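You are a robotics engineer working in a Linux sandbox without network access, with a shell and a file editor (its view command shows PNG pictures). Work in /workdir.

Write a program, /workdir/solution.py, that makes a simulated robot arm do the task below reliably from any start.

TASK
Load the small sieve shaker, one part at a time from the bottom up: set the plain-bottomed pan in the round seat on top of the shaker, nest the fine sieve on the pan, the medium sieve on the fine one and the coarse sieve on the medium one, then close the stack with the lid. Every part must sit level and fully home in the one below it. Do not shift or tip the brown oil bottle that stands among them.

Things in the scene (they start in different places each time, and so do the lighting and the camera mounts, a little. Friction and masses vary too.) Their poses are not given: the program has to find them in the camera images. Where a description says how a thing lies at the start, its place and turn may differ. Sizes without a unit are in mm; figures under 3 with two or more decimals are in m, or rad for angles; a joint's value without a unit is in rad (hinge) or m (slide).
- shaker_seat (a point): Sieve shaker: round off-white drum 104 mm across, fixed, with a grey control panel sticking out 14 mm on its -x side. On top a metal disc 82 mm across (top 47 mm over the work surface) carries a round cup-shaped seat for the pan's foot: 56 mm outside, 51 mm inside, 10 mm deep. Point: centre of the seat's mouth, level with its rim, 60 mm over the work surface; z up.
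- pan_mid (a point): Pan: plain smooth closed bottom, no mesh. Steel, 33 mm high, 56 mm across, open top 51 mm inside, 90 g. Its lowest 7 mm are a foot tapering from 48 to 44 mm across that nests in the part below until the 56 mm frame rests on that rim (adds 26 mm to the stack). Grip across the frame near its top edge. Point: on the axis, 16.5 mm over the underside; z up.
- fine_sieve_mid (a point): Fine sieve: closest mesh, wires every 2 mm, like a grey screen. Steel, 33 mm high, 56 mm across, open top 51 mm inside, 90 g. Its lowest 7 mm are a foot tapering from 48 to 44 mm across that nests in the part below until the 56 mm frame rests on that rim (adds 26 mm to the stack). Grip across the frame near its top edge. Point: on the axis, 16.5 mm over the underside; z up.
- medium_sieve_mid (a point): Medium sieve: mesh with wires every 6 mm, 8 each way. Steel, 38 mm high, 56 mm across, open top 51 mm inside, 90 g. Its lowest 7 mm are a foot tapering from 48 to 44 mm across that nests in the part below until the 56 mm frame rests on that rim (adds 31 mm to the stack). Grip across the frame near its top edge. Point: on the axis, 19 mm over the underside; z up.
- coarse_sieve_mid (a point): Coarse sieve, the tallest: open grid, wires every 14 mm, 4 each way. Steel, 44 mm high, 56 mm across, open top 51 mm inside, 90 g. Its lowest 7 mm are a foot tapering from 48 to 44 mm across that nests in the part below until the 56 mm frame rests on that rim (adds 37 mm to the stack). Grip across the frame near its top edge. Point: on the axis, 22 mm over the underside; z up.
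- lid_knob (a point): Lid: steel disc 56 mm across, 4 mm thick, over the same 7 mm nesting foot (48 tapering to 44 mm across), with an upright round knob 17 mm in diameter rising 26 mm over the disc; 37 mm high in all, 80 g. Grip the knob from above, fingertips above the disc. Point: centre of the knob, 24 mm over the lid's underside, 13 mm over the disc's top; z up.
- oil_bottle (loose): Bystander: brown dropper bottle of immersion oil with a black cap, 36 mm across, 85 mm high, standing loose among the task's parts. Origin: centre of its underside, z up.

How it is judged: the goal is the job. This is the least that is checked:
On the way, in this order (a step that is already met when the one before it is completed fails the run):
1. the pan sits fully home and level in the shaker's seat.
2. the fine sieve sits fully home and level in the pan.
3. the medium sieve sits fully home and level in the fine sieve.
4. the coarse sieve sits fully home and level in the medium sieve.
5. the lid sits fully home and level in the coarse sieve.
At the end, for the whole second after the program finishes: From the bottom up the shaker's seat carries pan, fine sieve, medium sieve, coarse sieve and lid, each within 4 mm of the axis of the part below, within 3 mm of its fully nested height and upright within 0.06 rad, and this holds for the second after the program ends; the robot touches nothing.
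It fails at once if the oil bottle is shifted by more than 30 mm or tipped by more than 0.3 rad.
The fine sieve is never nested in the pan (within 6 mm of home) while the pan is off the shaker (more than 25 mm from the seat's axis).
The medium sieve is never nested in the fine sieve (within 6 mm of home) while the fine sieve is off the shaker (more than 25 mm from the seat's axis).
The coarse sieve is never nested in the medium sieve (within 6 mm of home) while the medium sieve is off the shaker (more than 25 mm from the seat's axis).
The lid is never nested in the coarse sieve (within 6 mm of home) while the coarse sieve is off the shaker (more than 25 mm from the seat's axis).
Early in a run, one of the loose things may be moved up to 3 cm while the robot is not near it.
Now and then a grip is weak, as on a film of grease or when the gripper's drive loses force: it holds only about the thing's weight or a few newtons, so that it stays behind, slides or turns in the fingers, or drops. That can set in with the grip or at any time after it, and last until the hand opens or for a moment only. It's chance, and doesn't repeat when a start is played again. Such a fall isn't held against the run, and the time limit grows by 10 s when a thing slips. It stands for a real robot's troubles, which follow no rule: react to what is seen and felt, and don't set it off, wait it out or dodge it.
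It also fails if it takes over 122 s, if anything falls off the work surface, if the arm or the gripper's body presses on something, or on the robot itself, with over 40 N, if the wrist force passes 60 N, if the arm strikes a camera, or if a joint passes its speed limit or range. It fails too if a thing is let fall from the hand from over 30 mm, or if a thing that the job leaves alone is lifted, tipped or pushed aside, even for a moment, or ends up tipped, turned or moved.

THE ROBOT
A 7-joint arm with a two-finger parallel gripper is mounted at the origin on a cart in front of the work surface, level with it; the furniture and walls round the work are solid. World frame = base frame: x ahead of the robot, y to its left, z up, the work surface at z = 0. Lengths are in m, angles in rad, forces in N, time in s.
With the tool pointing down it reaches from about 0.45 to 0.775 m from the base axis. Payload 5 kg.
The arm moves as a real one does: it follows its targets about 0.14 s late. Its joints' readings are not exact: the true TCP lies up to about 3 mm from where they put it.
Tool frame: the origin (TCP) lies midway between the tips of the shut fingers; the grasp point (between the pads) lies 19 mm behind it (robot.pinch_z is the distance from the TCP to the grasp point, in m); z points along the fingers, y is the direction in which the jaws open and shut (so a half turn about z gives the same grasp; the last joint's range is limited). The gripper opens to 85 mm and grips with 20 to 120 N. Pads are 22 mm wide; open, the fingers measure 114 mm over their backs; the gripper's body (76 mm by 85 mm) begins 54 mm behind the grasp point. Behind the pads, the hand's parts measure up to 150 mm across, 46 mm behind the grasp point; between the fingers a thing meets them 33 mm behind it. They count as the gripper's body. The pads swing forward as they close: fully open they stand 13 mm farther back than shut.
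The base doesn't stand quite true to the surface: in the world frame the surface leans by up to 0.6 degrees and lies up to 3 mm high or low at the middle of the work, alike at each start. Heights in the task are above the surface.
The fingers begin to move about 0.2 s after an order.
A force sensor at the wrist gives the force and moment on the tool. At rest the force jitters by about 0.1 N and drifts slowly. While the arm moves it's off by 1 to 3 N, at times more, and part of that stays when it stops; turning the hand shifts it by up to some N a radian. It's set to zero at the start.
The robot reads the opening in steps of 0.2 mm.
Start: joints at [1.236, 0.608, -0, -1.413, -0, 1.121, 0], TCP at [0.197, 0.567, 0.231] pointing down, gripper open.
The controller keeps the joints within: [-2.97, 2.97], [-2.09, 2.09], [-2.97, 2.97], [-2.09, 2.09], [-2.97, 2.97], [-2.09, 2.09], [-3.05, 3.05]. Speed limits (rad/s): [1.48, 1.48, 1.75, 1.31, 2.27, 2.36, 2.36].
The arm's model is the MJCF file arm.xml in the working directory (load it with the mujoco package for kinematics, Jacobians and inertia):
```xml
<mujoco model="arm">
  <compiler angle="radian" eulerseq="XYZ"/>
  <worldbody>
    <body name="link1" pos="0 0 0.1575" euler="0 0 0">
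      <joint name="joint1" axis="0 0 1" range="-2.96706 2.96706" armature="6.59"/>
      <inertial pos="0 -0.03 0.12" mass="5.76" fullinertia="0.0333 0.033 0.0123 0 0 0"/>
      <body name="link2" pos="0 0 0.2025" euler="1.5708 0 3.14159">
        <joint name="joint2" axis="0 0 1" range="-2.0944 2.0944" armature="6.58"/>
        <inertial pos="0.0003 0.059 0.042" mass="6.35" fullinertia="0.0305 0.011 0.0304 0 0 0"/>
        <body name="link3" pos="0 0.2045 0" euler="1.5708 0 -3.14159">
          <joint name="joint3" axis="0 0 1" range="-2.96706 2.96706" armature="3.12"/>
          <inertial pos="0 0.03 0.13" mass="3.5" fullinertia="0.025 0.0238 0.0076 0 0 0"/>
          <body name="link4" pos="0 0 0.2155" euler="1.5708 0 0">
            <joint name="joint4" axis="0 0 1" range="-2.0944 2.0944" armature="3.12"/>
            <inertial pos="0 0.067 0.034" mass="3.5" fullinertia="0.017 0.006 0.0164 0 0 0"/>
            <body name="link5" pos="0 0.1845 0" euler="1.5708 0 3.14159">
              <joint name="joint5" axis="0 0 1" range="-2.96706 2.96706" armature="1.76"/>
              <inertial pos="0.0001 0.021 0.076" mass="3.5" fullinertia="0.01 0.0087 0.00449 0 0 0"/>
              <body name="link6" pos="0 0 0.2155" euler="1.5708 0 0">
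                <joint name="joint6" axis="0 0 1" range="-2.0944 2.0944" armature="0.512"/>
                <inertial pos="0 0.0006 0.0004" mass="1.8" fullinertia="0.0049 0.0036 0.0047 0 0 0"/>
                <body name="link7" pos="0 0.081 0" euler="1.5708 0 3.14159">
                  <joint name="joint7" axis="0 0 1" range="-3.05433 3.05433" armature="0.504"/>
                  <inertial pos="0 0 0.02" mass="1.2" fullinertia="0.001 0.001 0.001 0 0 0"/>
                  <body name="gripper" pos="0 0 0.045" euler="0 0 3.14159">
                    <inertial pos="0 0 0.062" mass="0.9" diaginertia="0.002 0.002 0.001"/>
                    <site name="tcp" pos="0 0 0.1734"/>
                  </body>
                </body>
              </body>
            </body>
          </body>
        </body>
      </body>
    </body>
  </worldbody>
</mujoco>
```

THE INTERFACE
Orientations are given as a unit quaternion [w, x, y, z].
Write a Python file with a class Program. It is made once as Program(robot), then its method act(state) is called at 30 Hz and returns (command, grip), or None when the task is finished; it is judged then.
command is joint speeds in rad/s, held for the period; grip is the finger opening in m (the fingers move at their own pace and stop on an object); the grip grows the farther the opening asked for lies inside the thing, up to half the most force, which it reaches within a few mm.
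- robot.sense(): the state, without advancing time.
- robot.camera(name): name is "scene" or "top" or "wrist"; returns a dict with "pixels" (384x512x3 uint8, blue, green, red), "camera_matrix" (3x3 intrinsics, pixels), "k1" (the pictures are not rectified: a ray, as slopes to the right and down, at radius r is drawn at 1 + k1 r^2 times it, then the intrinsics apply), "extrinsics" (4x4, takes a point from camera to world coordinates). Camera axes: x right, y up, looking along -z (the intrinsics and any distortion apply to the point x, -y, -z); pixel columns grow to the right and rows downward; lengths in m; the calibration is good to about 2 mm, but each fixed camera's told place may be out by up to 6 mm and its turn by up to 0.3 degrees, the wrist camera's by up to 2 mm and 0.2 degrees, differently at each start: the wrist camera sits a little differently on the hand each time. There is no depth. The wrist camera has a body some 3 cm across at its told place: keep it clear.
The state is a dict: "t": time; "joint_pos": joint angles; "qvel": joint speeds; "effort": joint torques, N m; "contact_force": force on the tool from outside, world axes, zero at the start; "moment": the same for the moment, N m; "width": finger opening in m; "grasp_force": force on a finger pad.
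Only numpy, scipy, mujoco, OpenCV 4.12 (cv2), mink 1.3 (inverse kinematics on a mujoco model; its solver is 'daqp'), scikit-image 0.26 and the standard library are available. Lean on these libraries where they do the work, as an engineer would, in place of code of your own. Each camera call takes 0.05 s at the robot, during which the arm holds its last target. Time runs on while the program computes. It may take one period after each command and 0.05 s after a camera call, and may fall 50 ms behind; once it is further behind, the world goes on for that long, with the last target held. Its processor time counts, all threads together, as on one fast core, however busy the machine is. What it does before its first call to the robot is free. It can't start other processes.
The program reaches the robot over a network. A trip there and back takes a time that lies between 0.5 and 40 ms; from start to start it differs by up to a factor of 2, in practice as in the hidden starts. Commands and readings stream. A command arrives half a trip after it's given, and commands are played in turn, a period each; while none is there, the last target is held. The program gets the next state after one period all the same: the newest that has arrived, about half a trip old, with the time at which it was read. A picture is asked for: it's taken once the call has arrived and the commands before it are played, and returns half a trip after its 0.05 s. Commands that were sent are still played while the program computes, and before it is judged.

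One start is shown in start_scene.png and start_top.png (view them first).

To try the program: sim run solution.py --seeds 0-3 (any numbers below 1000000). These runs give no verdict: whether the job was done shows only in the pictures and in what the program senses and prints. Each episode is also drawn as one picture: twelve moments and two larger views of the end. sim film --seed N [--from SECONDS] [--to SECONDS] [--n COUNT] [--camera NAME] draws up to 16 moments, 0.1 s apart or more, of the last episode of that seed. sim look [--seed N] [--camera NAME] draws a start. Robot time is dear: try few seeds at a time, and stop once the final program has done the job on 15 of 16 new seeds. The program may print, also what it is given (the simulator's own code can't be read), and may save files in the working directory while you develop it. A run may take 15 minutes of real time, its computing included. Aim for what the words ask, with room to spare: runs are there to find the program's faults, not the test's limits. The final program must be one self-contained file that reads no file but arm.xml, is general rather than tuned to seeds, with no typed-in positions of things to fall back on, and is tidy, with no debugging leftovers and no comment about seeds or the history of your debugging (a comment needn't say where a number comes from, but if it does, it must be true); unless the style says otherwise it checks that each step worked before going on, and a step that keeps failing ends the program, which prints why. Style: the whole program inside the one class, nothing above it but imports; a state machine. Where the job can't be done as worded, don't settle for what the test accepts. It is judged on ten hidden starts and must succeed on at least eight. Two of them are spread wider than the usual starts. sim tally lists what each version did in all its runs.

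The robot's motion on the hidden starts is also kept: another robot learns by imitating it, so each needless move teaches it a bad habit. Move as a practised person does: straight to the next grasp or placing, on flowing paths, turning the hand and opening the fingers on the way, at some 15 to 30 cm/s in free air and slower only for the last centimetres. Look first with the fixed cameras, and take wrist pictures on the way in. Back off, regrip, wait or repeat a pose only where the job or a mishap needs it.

View /workdir/start_scene.png

View /workdir/start_top.png

```bash
cd /workdir; ls -la; sim --help; sim run --help; sim look --help; sim film --help; nproc; free -g; python -V
```

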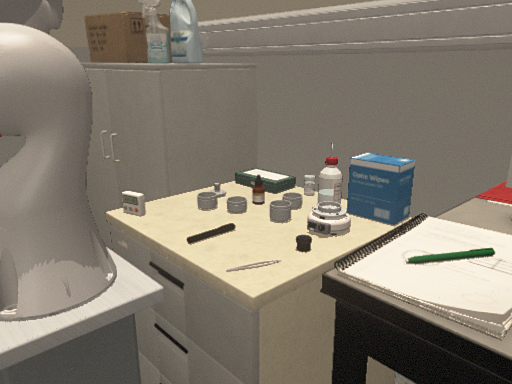

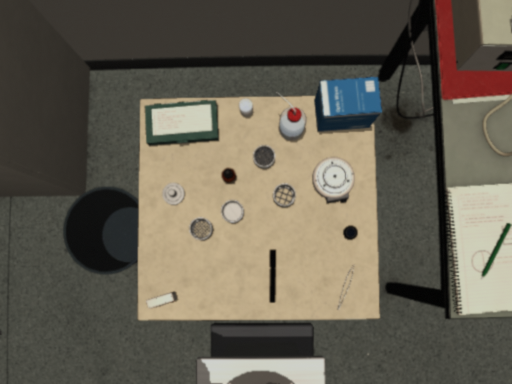

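```text
total 536
drwxr-xr-x  3 agent agent   4096 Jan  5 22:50 .
drwxr-xr-x 23 root  root    4096 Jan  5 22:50 ..
-rw-r--r--  1 agent agent   2247 Jan  1  1970 arm.xml
drwxr-xr-x  2 agent agent   4096 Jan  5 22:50 pics
-rw-r--r--  1 agent agent 323441 Jan  1  1970 start_scene.png
-rw-r--r--  1 agent agent 208005 Jan  1  1970 start_top.png
usage: sim [-h] {run,look,film,tally} ...

positional arguments:
  {run,look,film,tally}

options:
  -h, --help            show this help message and exit
usage: sim run [-h] [--seeds SEEDS] [--film] program

positional arguments:
  program

options:
  -h, --help     show this help message and exit
  --seeds SEEDS
  --film
usage: sim look [-h] [--seed SEED] [--camera CAMERA]

options:
  -h, --help       show this help message and exit
  --seed SEED
  --camera CAMERA
usage: sim film [-h] [--seed SEED] [--from START] [--to STOP] [--n N]
                [--camera CAMERA]

options:
  -h, --help       show this help message and exit
  --seed SEED
  --from START
  --to STOP
  --n N
  --camera CAMERA
4
               total        used        free      shared  buff/cache   available
Mem:               7           0           7           0           0           7
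Swap:              0           0           0
Python 3.13.15
```

```bash
cd /workdir; mkdir -p dev data; cat > dev/grab.py <<'E'
import numpy as np, pickle, time, os
class Program:
    def __init__(s, robot):
        s.r=robot
    def act(s, st):
        d={n:s.r.camera(n) for n in ("top","scene","wrist")}
        d['st']=st
        k=abs(hash(d['top']['extrinsics'].tobytes()))%100000
        pickle.dump(d,open(f'/workdir/data/start_{time.time_ns()}.pkl','wb'))
        np.set_printoptions(precision=4,suppress=True)
        print(s.r.pinch_z, [a for a in dir(s.r) if a[0]!='_'])
        for n in ("top","scene","wrist"): print(n,d[n]['camera_matrix'].ravel(),d[n]['k1'],d[n]['extrinsics'])
        print(st)
        return None
E
time sim run dev/grab.py --seeds 0-1; ls data pics
```

```text
seed 0: ran (1.54 s)
  peaks (forces smoothed over 0.04 s; joint_speed as a share of its limit): {'wrist_N': 0.02, 'joint_speed': 0.0}
  printed:
    0.0187 ['MotionError', 'camera', 'pinch_z', 'sense']
    top [544.0167   0.     248.8599   0.     544.0167 204.8906   0.       0.
       1.    ] -0.11490309690590096 [[ 0.0027  0.9935 -0.114   0.3954]
     [-1.      0.0021 -0.0048  0.0149]
     [-0.0045  0.114   0.9935  1.371 ]
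     [ 0.      0.      0.      1.    ]]
    scene [424.3492   0.     252.3116   0.     424.3492 195.5674   0.       0.
       1.    ] 0.046104527651455736 [[ 0.728   0.2268 -0.647  -0.1987]
     [-0.6845  0.1886 -0.7042 -0.7937]
     [-0.0377  0.9555  0.2926  0.3905]
     [ 0.      0.      0.      1.    ]]
    wrist [345.7121   0.     252.3275   0.     345.7121 187.1913   0.       0.
       1.    ] -0.007790970217324786 [[ 0.9447  0.3153  0.0899  0.2139]
     [-0.3279  0.9082  0.2601  0.6336]
     [ 0.0003 -0.2752  0.9614  0.373 ]
     [ 0.      0.      0.      1.    ]]
    {'t': 0.0, 'joint_pos': array([ 1.236 ,  0.6078,  0.    , -1.4132,  0.    ,  1.1206,  0.    ]), 'qvel': array([-0.0007, -0.0001, -0.0004,  0.0007,  0.0005,  0.0015,  0.0004]), 'effort': array([ -0.3263, -58.4648,  -0.636 ,  23.834 ,  -0.6575,   0.0047,
             0.033 ]), 'contact_force': array([0., 0., 0.]), 'moment': array([-0.0024, -0.0015, -0.0035]), 'grasp_force': 0.0, 'width': 0.085386}
seed 1: ran (1.57 s)
  peaks (forces smoothed over 0.04 s; joint_speed as a share of its limit): {'wrist_N': 0.02, 'joint_speed': 0.0}
  printed:
    0.0187 ['MotionError', 'camera', 'pinch_z', 'sense']
    top [544.0167   0.     248.8599   0.     544.0167 204.8906   0.       0.
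       1.    ] -0.11490309690590096 [[-0.0192  0.9958 -0.0895  0.3951]
     [-0.9998 -0.0193  0.0002  0.0043]
     [-0.0015  0.0895  0.996   1.3665]
     [ 0.      0.      0.      1.    ]]
    scene [424.3492   0.     252.3116   0.     424.3492 195.5674   0.       0.
       1.    ] 0.046104527651455736 [[ 0.7294  0.2088 -0.6514 -0.1825]
     [-0.684   0.2087 -0.699  -0.7753]
     [-0.01    0.9554  0.2951  0.3932]
     [ 0.      0.      0.      1.    ]]
    wrist [345.7121   0.     252.3275   0.     345.7121 187.1913   0.       0.
       1.    ] -0.007790970217324786 [[ 0.9447  0.3153  0.0899  0.2139]
     [-0.3279  0.9082  0.2601  0.6336]
     [ 0.0003 -0.2752  0.9614  0.373 ]
     [ 0.      0.      0.      1.    ]]
    {'t': 0.0, 'joint_pos': array([ 1.236 ,  0.6078,  0.    , -1.4132,  0.    ,  1.1206, -0.    ]), 'qvel': array([-0.0006,  0.0001,  0.0009,  0.0013,  0.0006,  0.0009,  0.0006]), 'effort': array([ -0.3215, -58.429 ,  -0.6188,  23.8766,  -0.6257,   0.0184,
             0.0325]), 'contact_force': array([0., 0., 0.]), 'moment': array([ 0.0035, -0.008 ,  0.0024]), 'grasp_force': 0.0, 'width': 0.085386}
2 run
data:
start_1799214743062217567.pkl
start_1799214743094722535.pkl

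pics:

real	0m6.644s
user	0m0.022s
sys	0m0.007s
```

```bash
cd /workdir; rm data/*; sed -i '/print(/d' dev/grab.py; for s in $(seq 0 15); do sim run dev/grab.py --seeds $s >/dev/null; mv data/start_1*.pkl data/s$s.pkl; done; cat > dev/mont.py <<'E'
import pickle,cv2,numpy as np
D=[pickle.load(open(f'data/s{i}.pkl','rb')) for i in range(16)]
for nm,sl in (('top',np.s_[50:340,110:410]),('scene',np.s_[110:330,90:450])):
    t=[cv2.resize(d[nm]['pixels'][sl],None,fx=1.6,fy=1.6,interpolation=cv2.INTER_CUBIC) for d in D]
    cv2.imwrite(f'pics/m_{nm}.png',np.vstack([np.hstack(t[i:i+4]) for i in range(0,16,4)]))
cv2.imwrite('pics/w.png',D[0]['wrist']['pixels'])
E
python dev/mont.py
```

View /workdir/pics/m_top.png

View /workdir/pics/m_scene.png

View /workdir/pics/w.png

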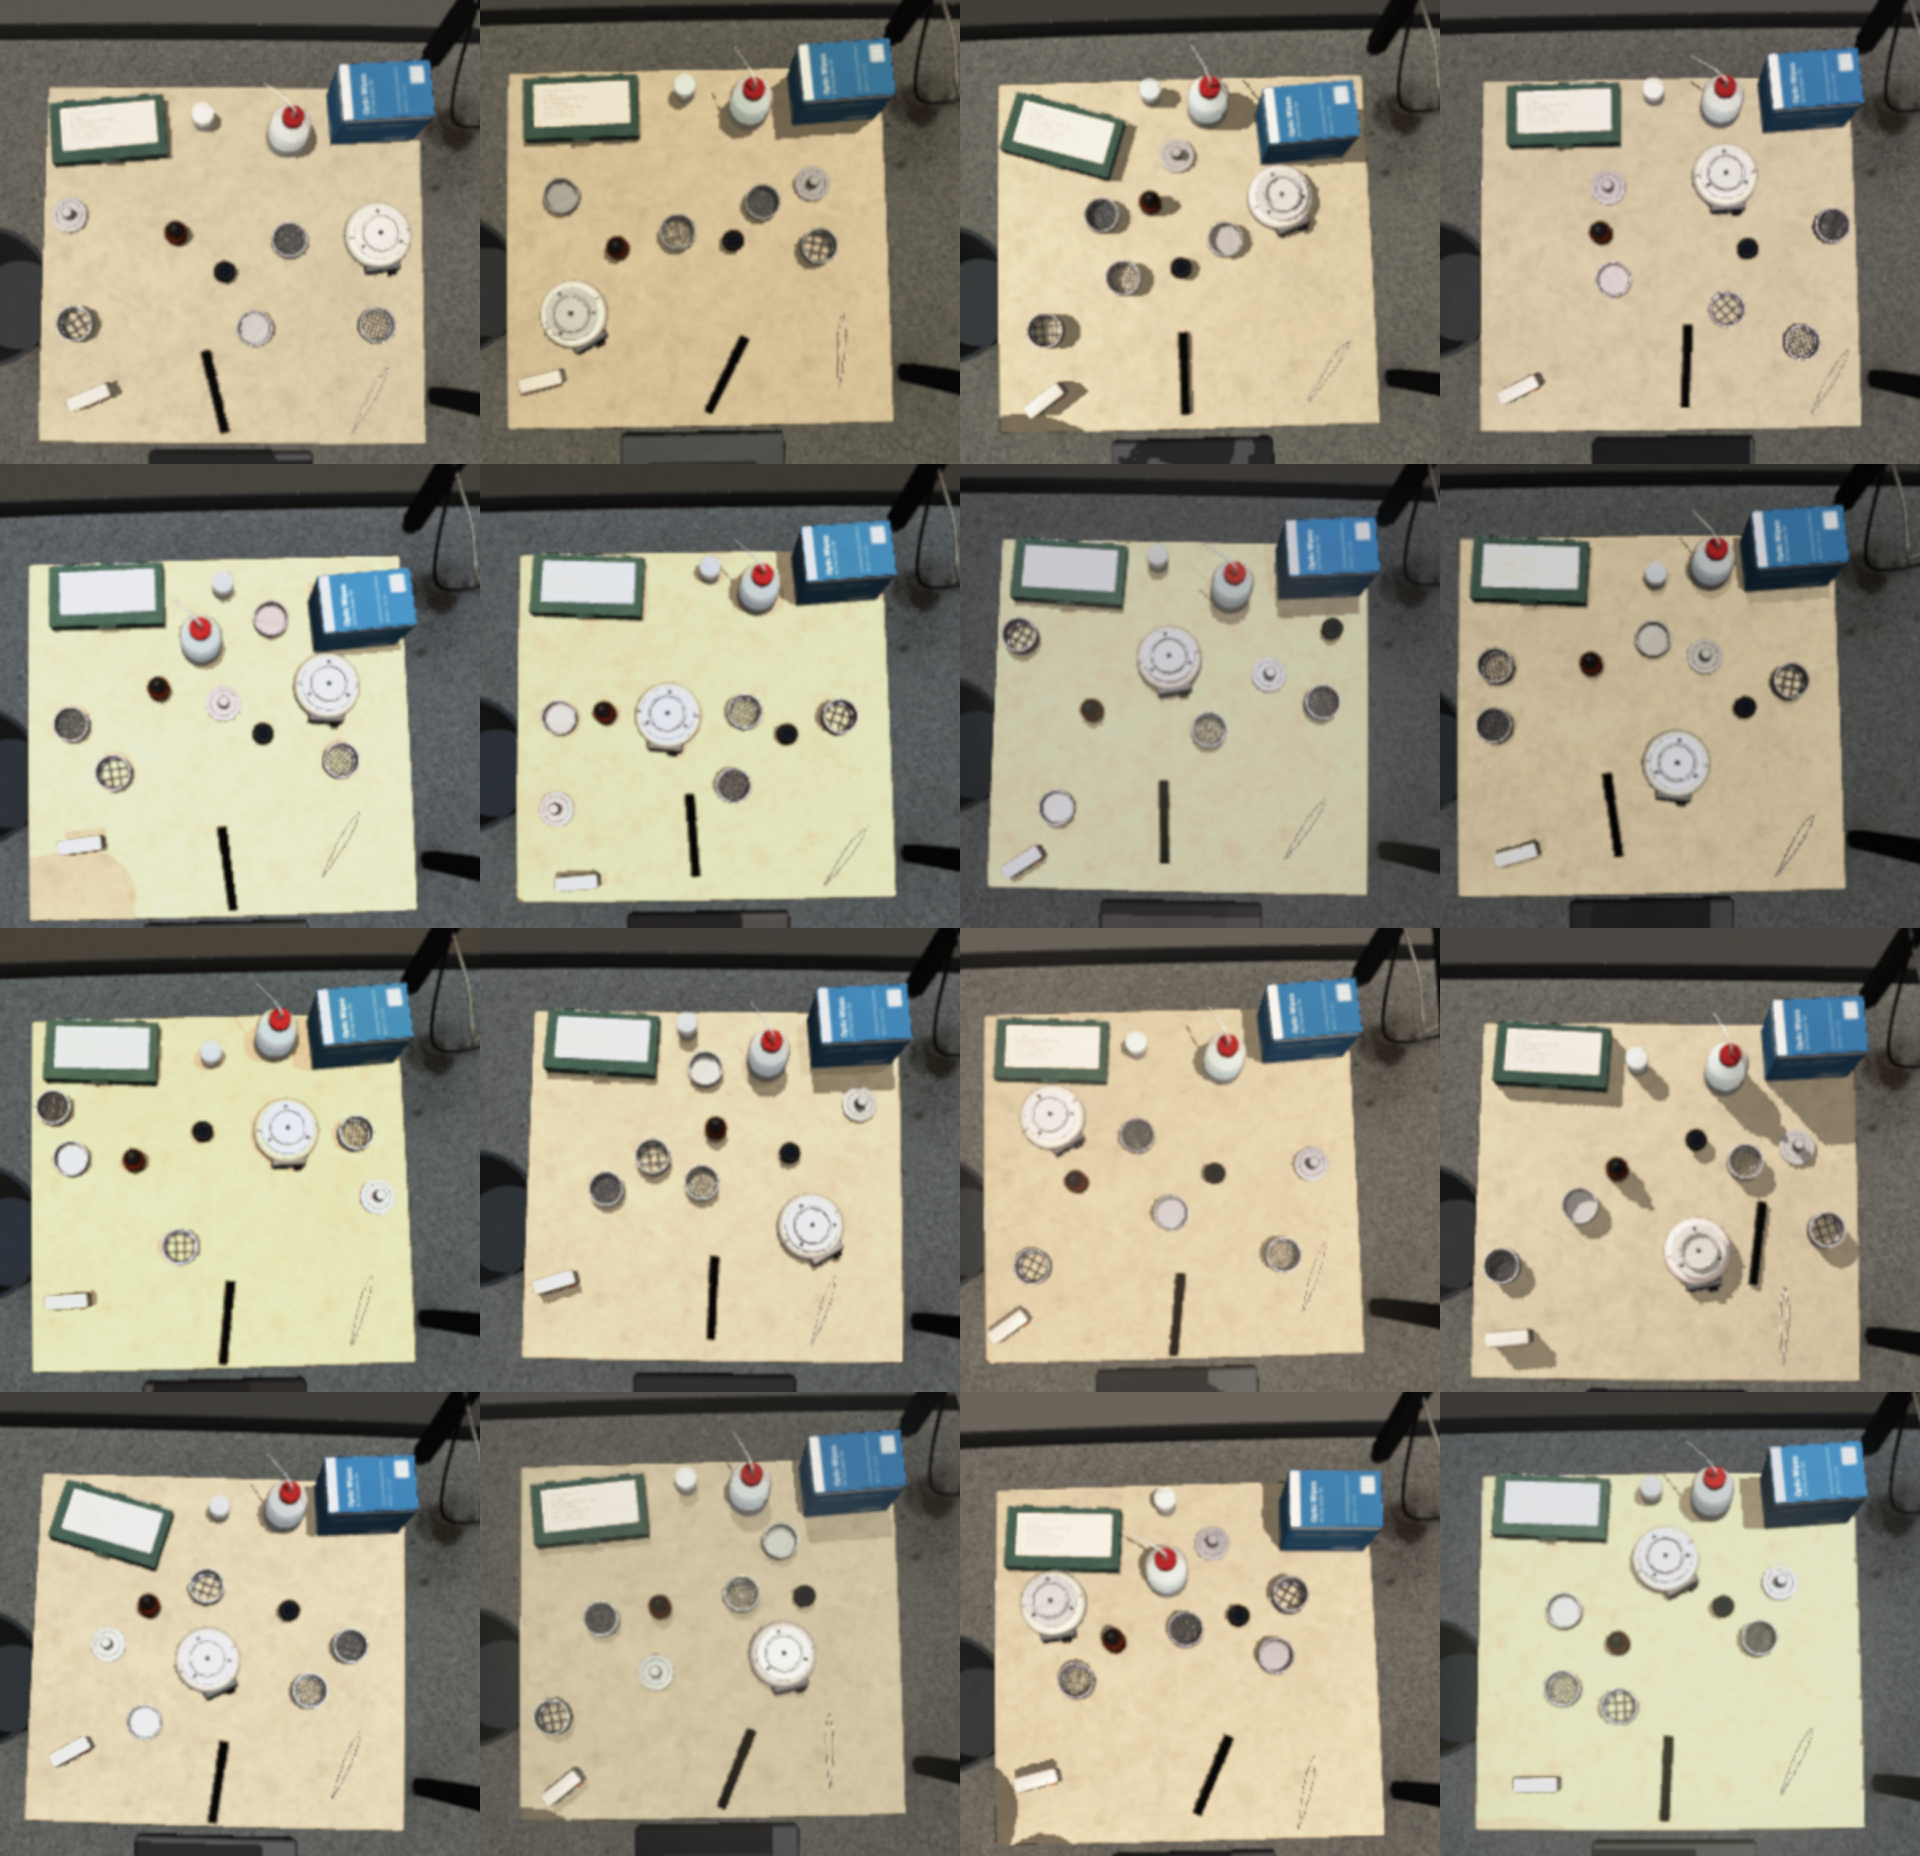

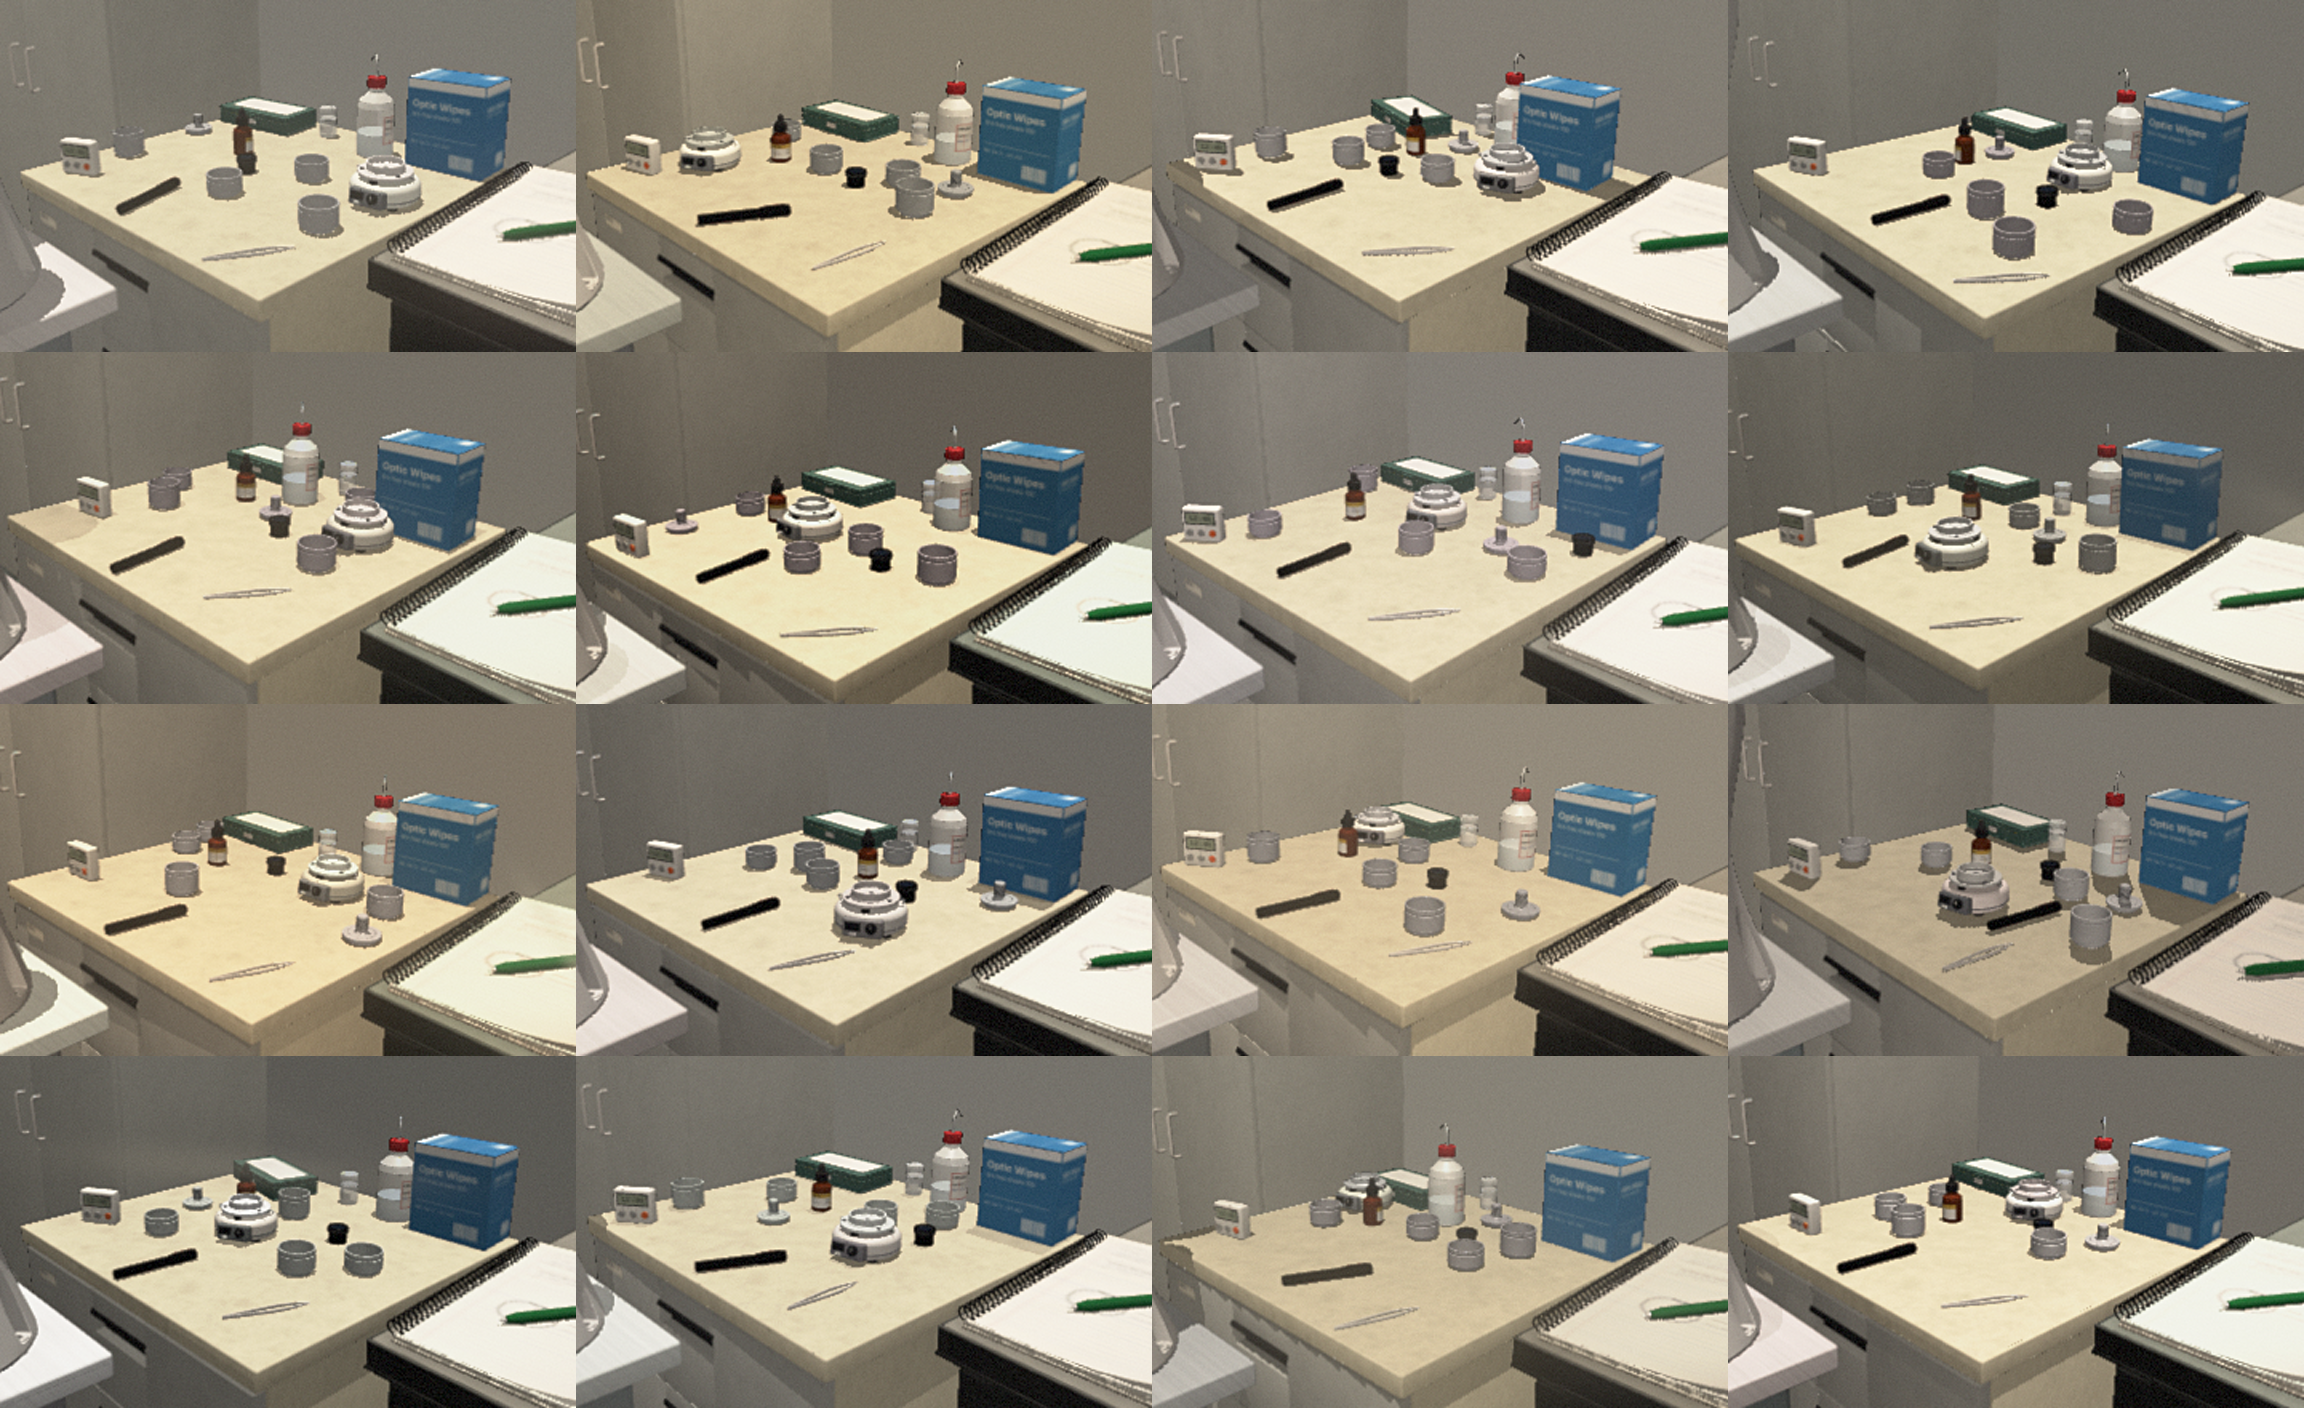

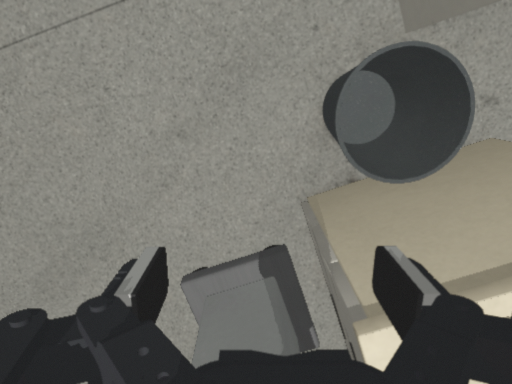

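```bash
cd /workdir; sim look --seed 100 --camera top; ls pics; cat > dev/geo.py <<'E'
import pickle,cv2,numpy as np,mujoco
np.set_printoptions(precision=4,suppress=True,linewidth=170)
def project(c,P):
    E=c['extrinsics'];p=(P-E[:3,3])@E[:3,:3]
    s=np.stack([p[...,0],-p[...,1]],-1)/-p[...,2:]
    s=s*(1+c['k1']*(s*s).sum(-1,keepdims=True));K=c['camera_matrix']
    return (s*[K[0,0],K[1,1]]+K[:2,2]).astype(np.float32)
def ray(c,uv):
    s=cv2.undistortPoints(np.array([[uv]],float),c['camera_matrix'],np.array([c['k1'],0,0,0]))[0,0]
    return c['extrinsics'][:3,3],c['extrinsics'][:3,:3]@[s[0],-s[1],-1]
def rect(c,z,x0=.28,x1=.92,y0=-.36,y1=.36,res=.002):
    X,Y=np.meshgrid(np.arange(x0,x1,res),np.arange(y0,y1,res),indexing='ij')
    return cv2.remap(c['pixels'],project(c,np.stack([X,Y,X*0+z],-1)),None,cv2.INTER_CUBIC)
def tile(t,n): 
    t=list(t)+[t[0]*0]*(-len(t)%n)
    return np.vstack([np.hstack(t[i:i+n]) for i in range(0,len(t),n)])
E
cat > dev/a.py <<'E'
from geo import *
D=[pickle.load(open(f'data/s{i}.pkl','rb')) for i in range(16)]
m=mujoco.MjModel.from_xml_path('arm.xml');d=mujoco.MjData(m);d.qpos[:]=D[0]['st']['joint_pos'];mujoco.mj_forward(m,d)
T=np.eye(4);T[:3,:3]=d.site_xmat[0].reshape(3,3);T[:3,3]=d.site_xpos[0];print(T);print(np.linalg.inv(T)@D[0]['wrist']['extrinsics'])
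out=[]
for i in (1,2,4,6,8,11,13,14):
    im=rect(D[i]['top'],.035);f=cv2.GaussianBlur(im.astype(np.float32),(0,0),1)+8
    y=np.log((f[...,1]+f[...,2])/2/f[...,0]); y0=np.median(y[50:250,70:290]);print(y0,np.median(f[50:250,70:290],(0,1)))
    out+=[im,cv2.cvtColor(np.clip(160+(y-y0)*600,0,255).astype(np.uint8),8)]
cv2.imwrite('pics/a.png',cv2.resize(tile(out,4),None,fx=1.35,fy=1.35))
cv2.imwrite('pics/b.png',tile([cv2.resize(D[i][n]['pixels'][sl],None,fx=6,fy=6,interpolation=cv2.INTER_CUBIC) for i in (4,14) for n,sl in(('top',np.s_[80:200,210:380]),('scene',np.s_[120:240,240:410]))],2))
E
python dev/a.py
```

View /workdir/pics/a.png

View /workdir/pics/b.png

```text
picture: /workdir/pics/look_1.png
look_1.png
m_scene.png
m_top.png
w.png
[[ 0.3286  0.9445 -0.      0.1971]
 [ 0.9445 -0.3286 -0.      0.5667]
 [-0.     -0.     -1.      0.2313]
 [ 0.      0.      0.      1.    ]]
[[ 0.0007  0.9614  0.2752  0.0687]
 [ 1.     -0.0006 -0.0005 -0.0062]
 [-0.0003  0.2752 -0.9614 -0.1417]
 [ 0.      0.      0.      1.    ]]
0.28304094 [157.903  198.9187 219.8104]
0.22167993 [179.6572 215.1964 232.9329]
0.14727518 [205.8768 239.2421 239.1862]
0.168461 [174.4718 203.8463 209.8312]
0.21025747 [191.5945 236.2417 237.9986]
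0.21387213 [175.7844 208.2364 225.4134]
0.2070669 [169.1301 201.0864 214.7519]
0.22017652 [182.3482 218.4664 236.6362]
```

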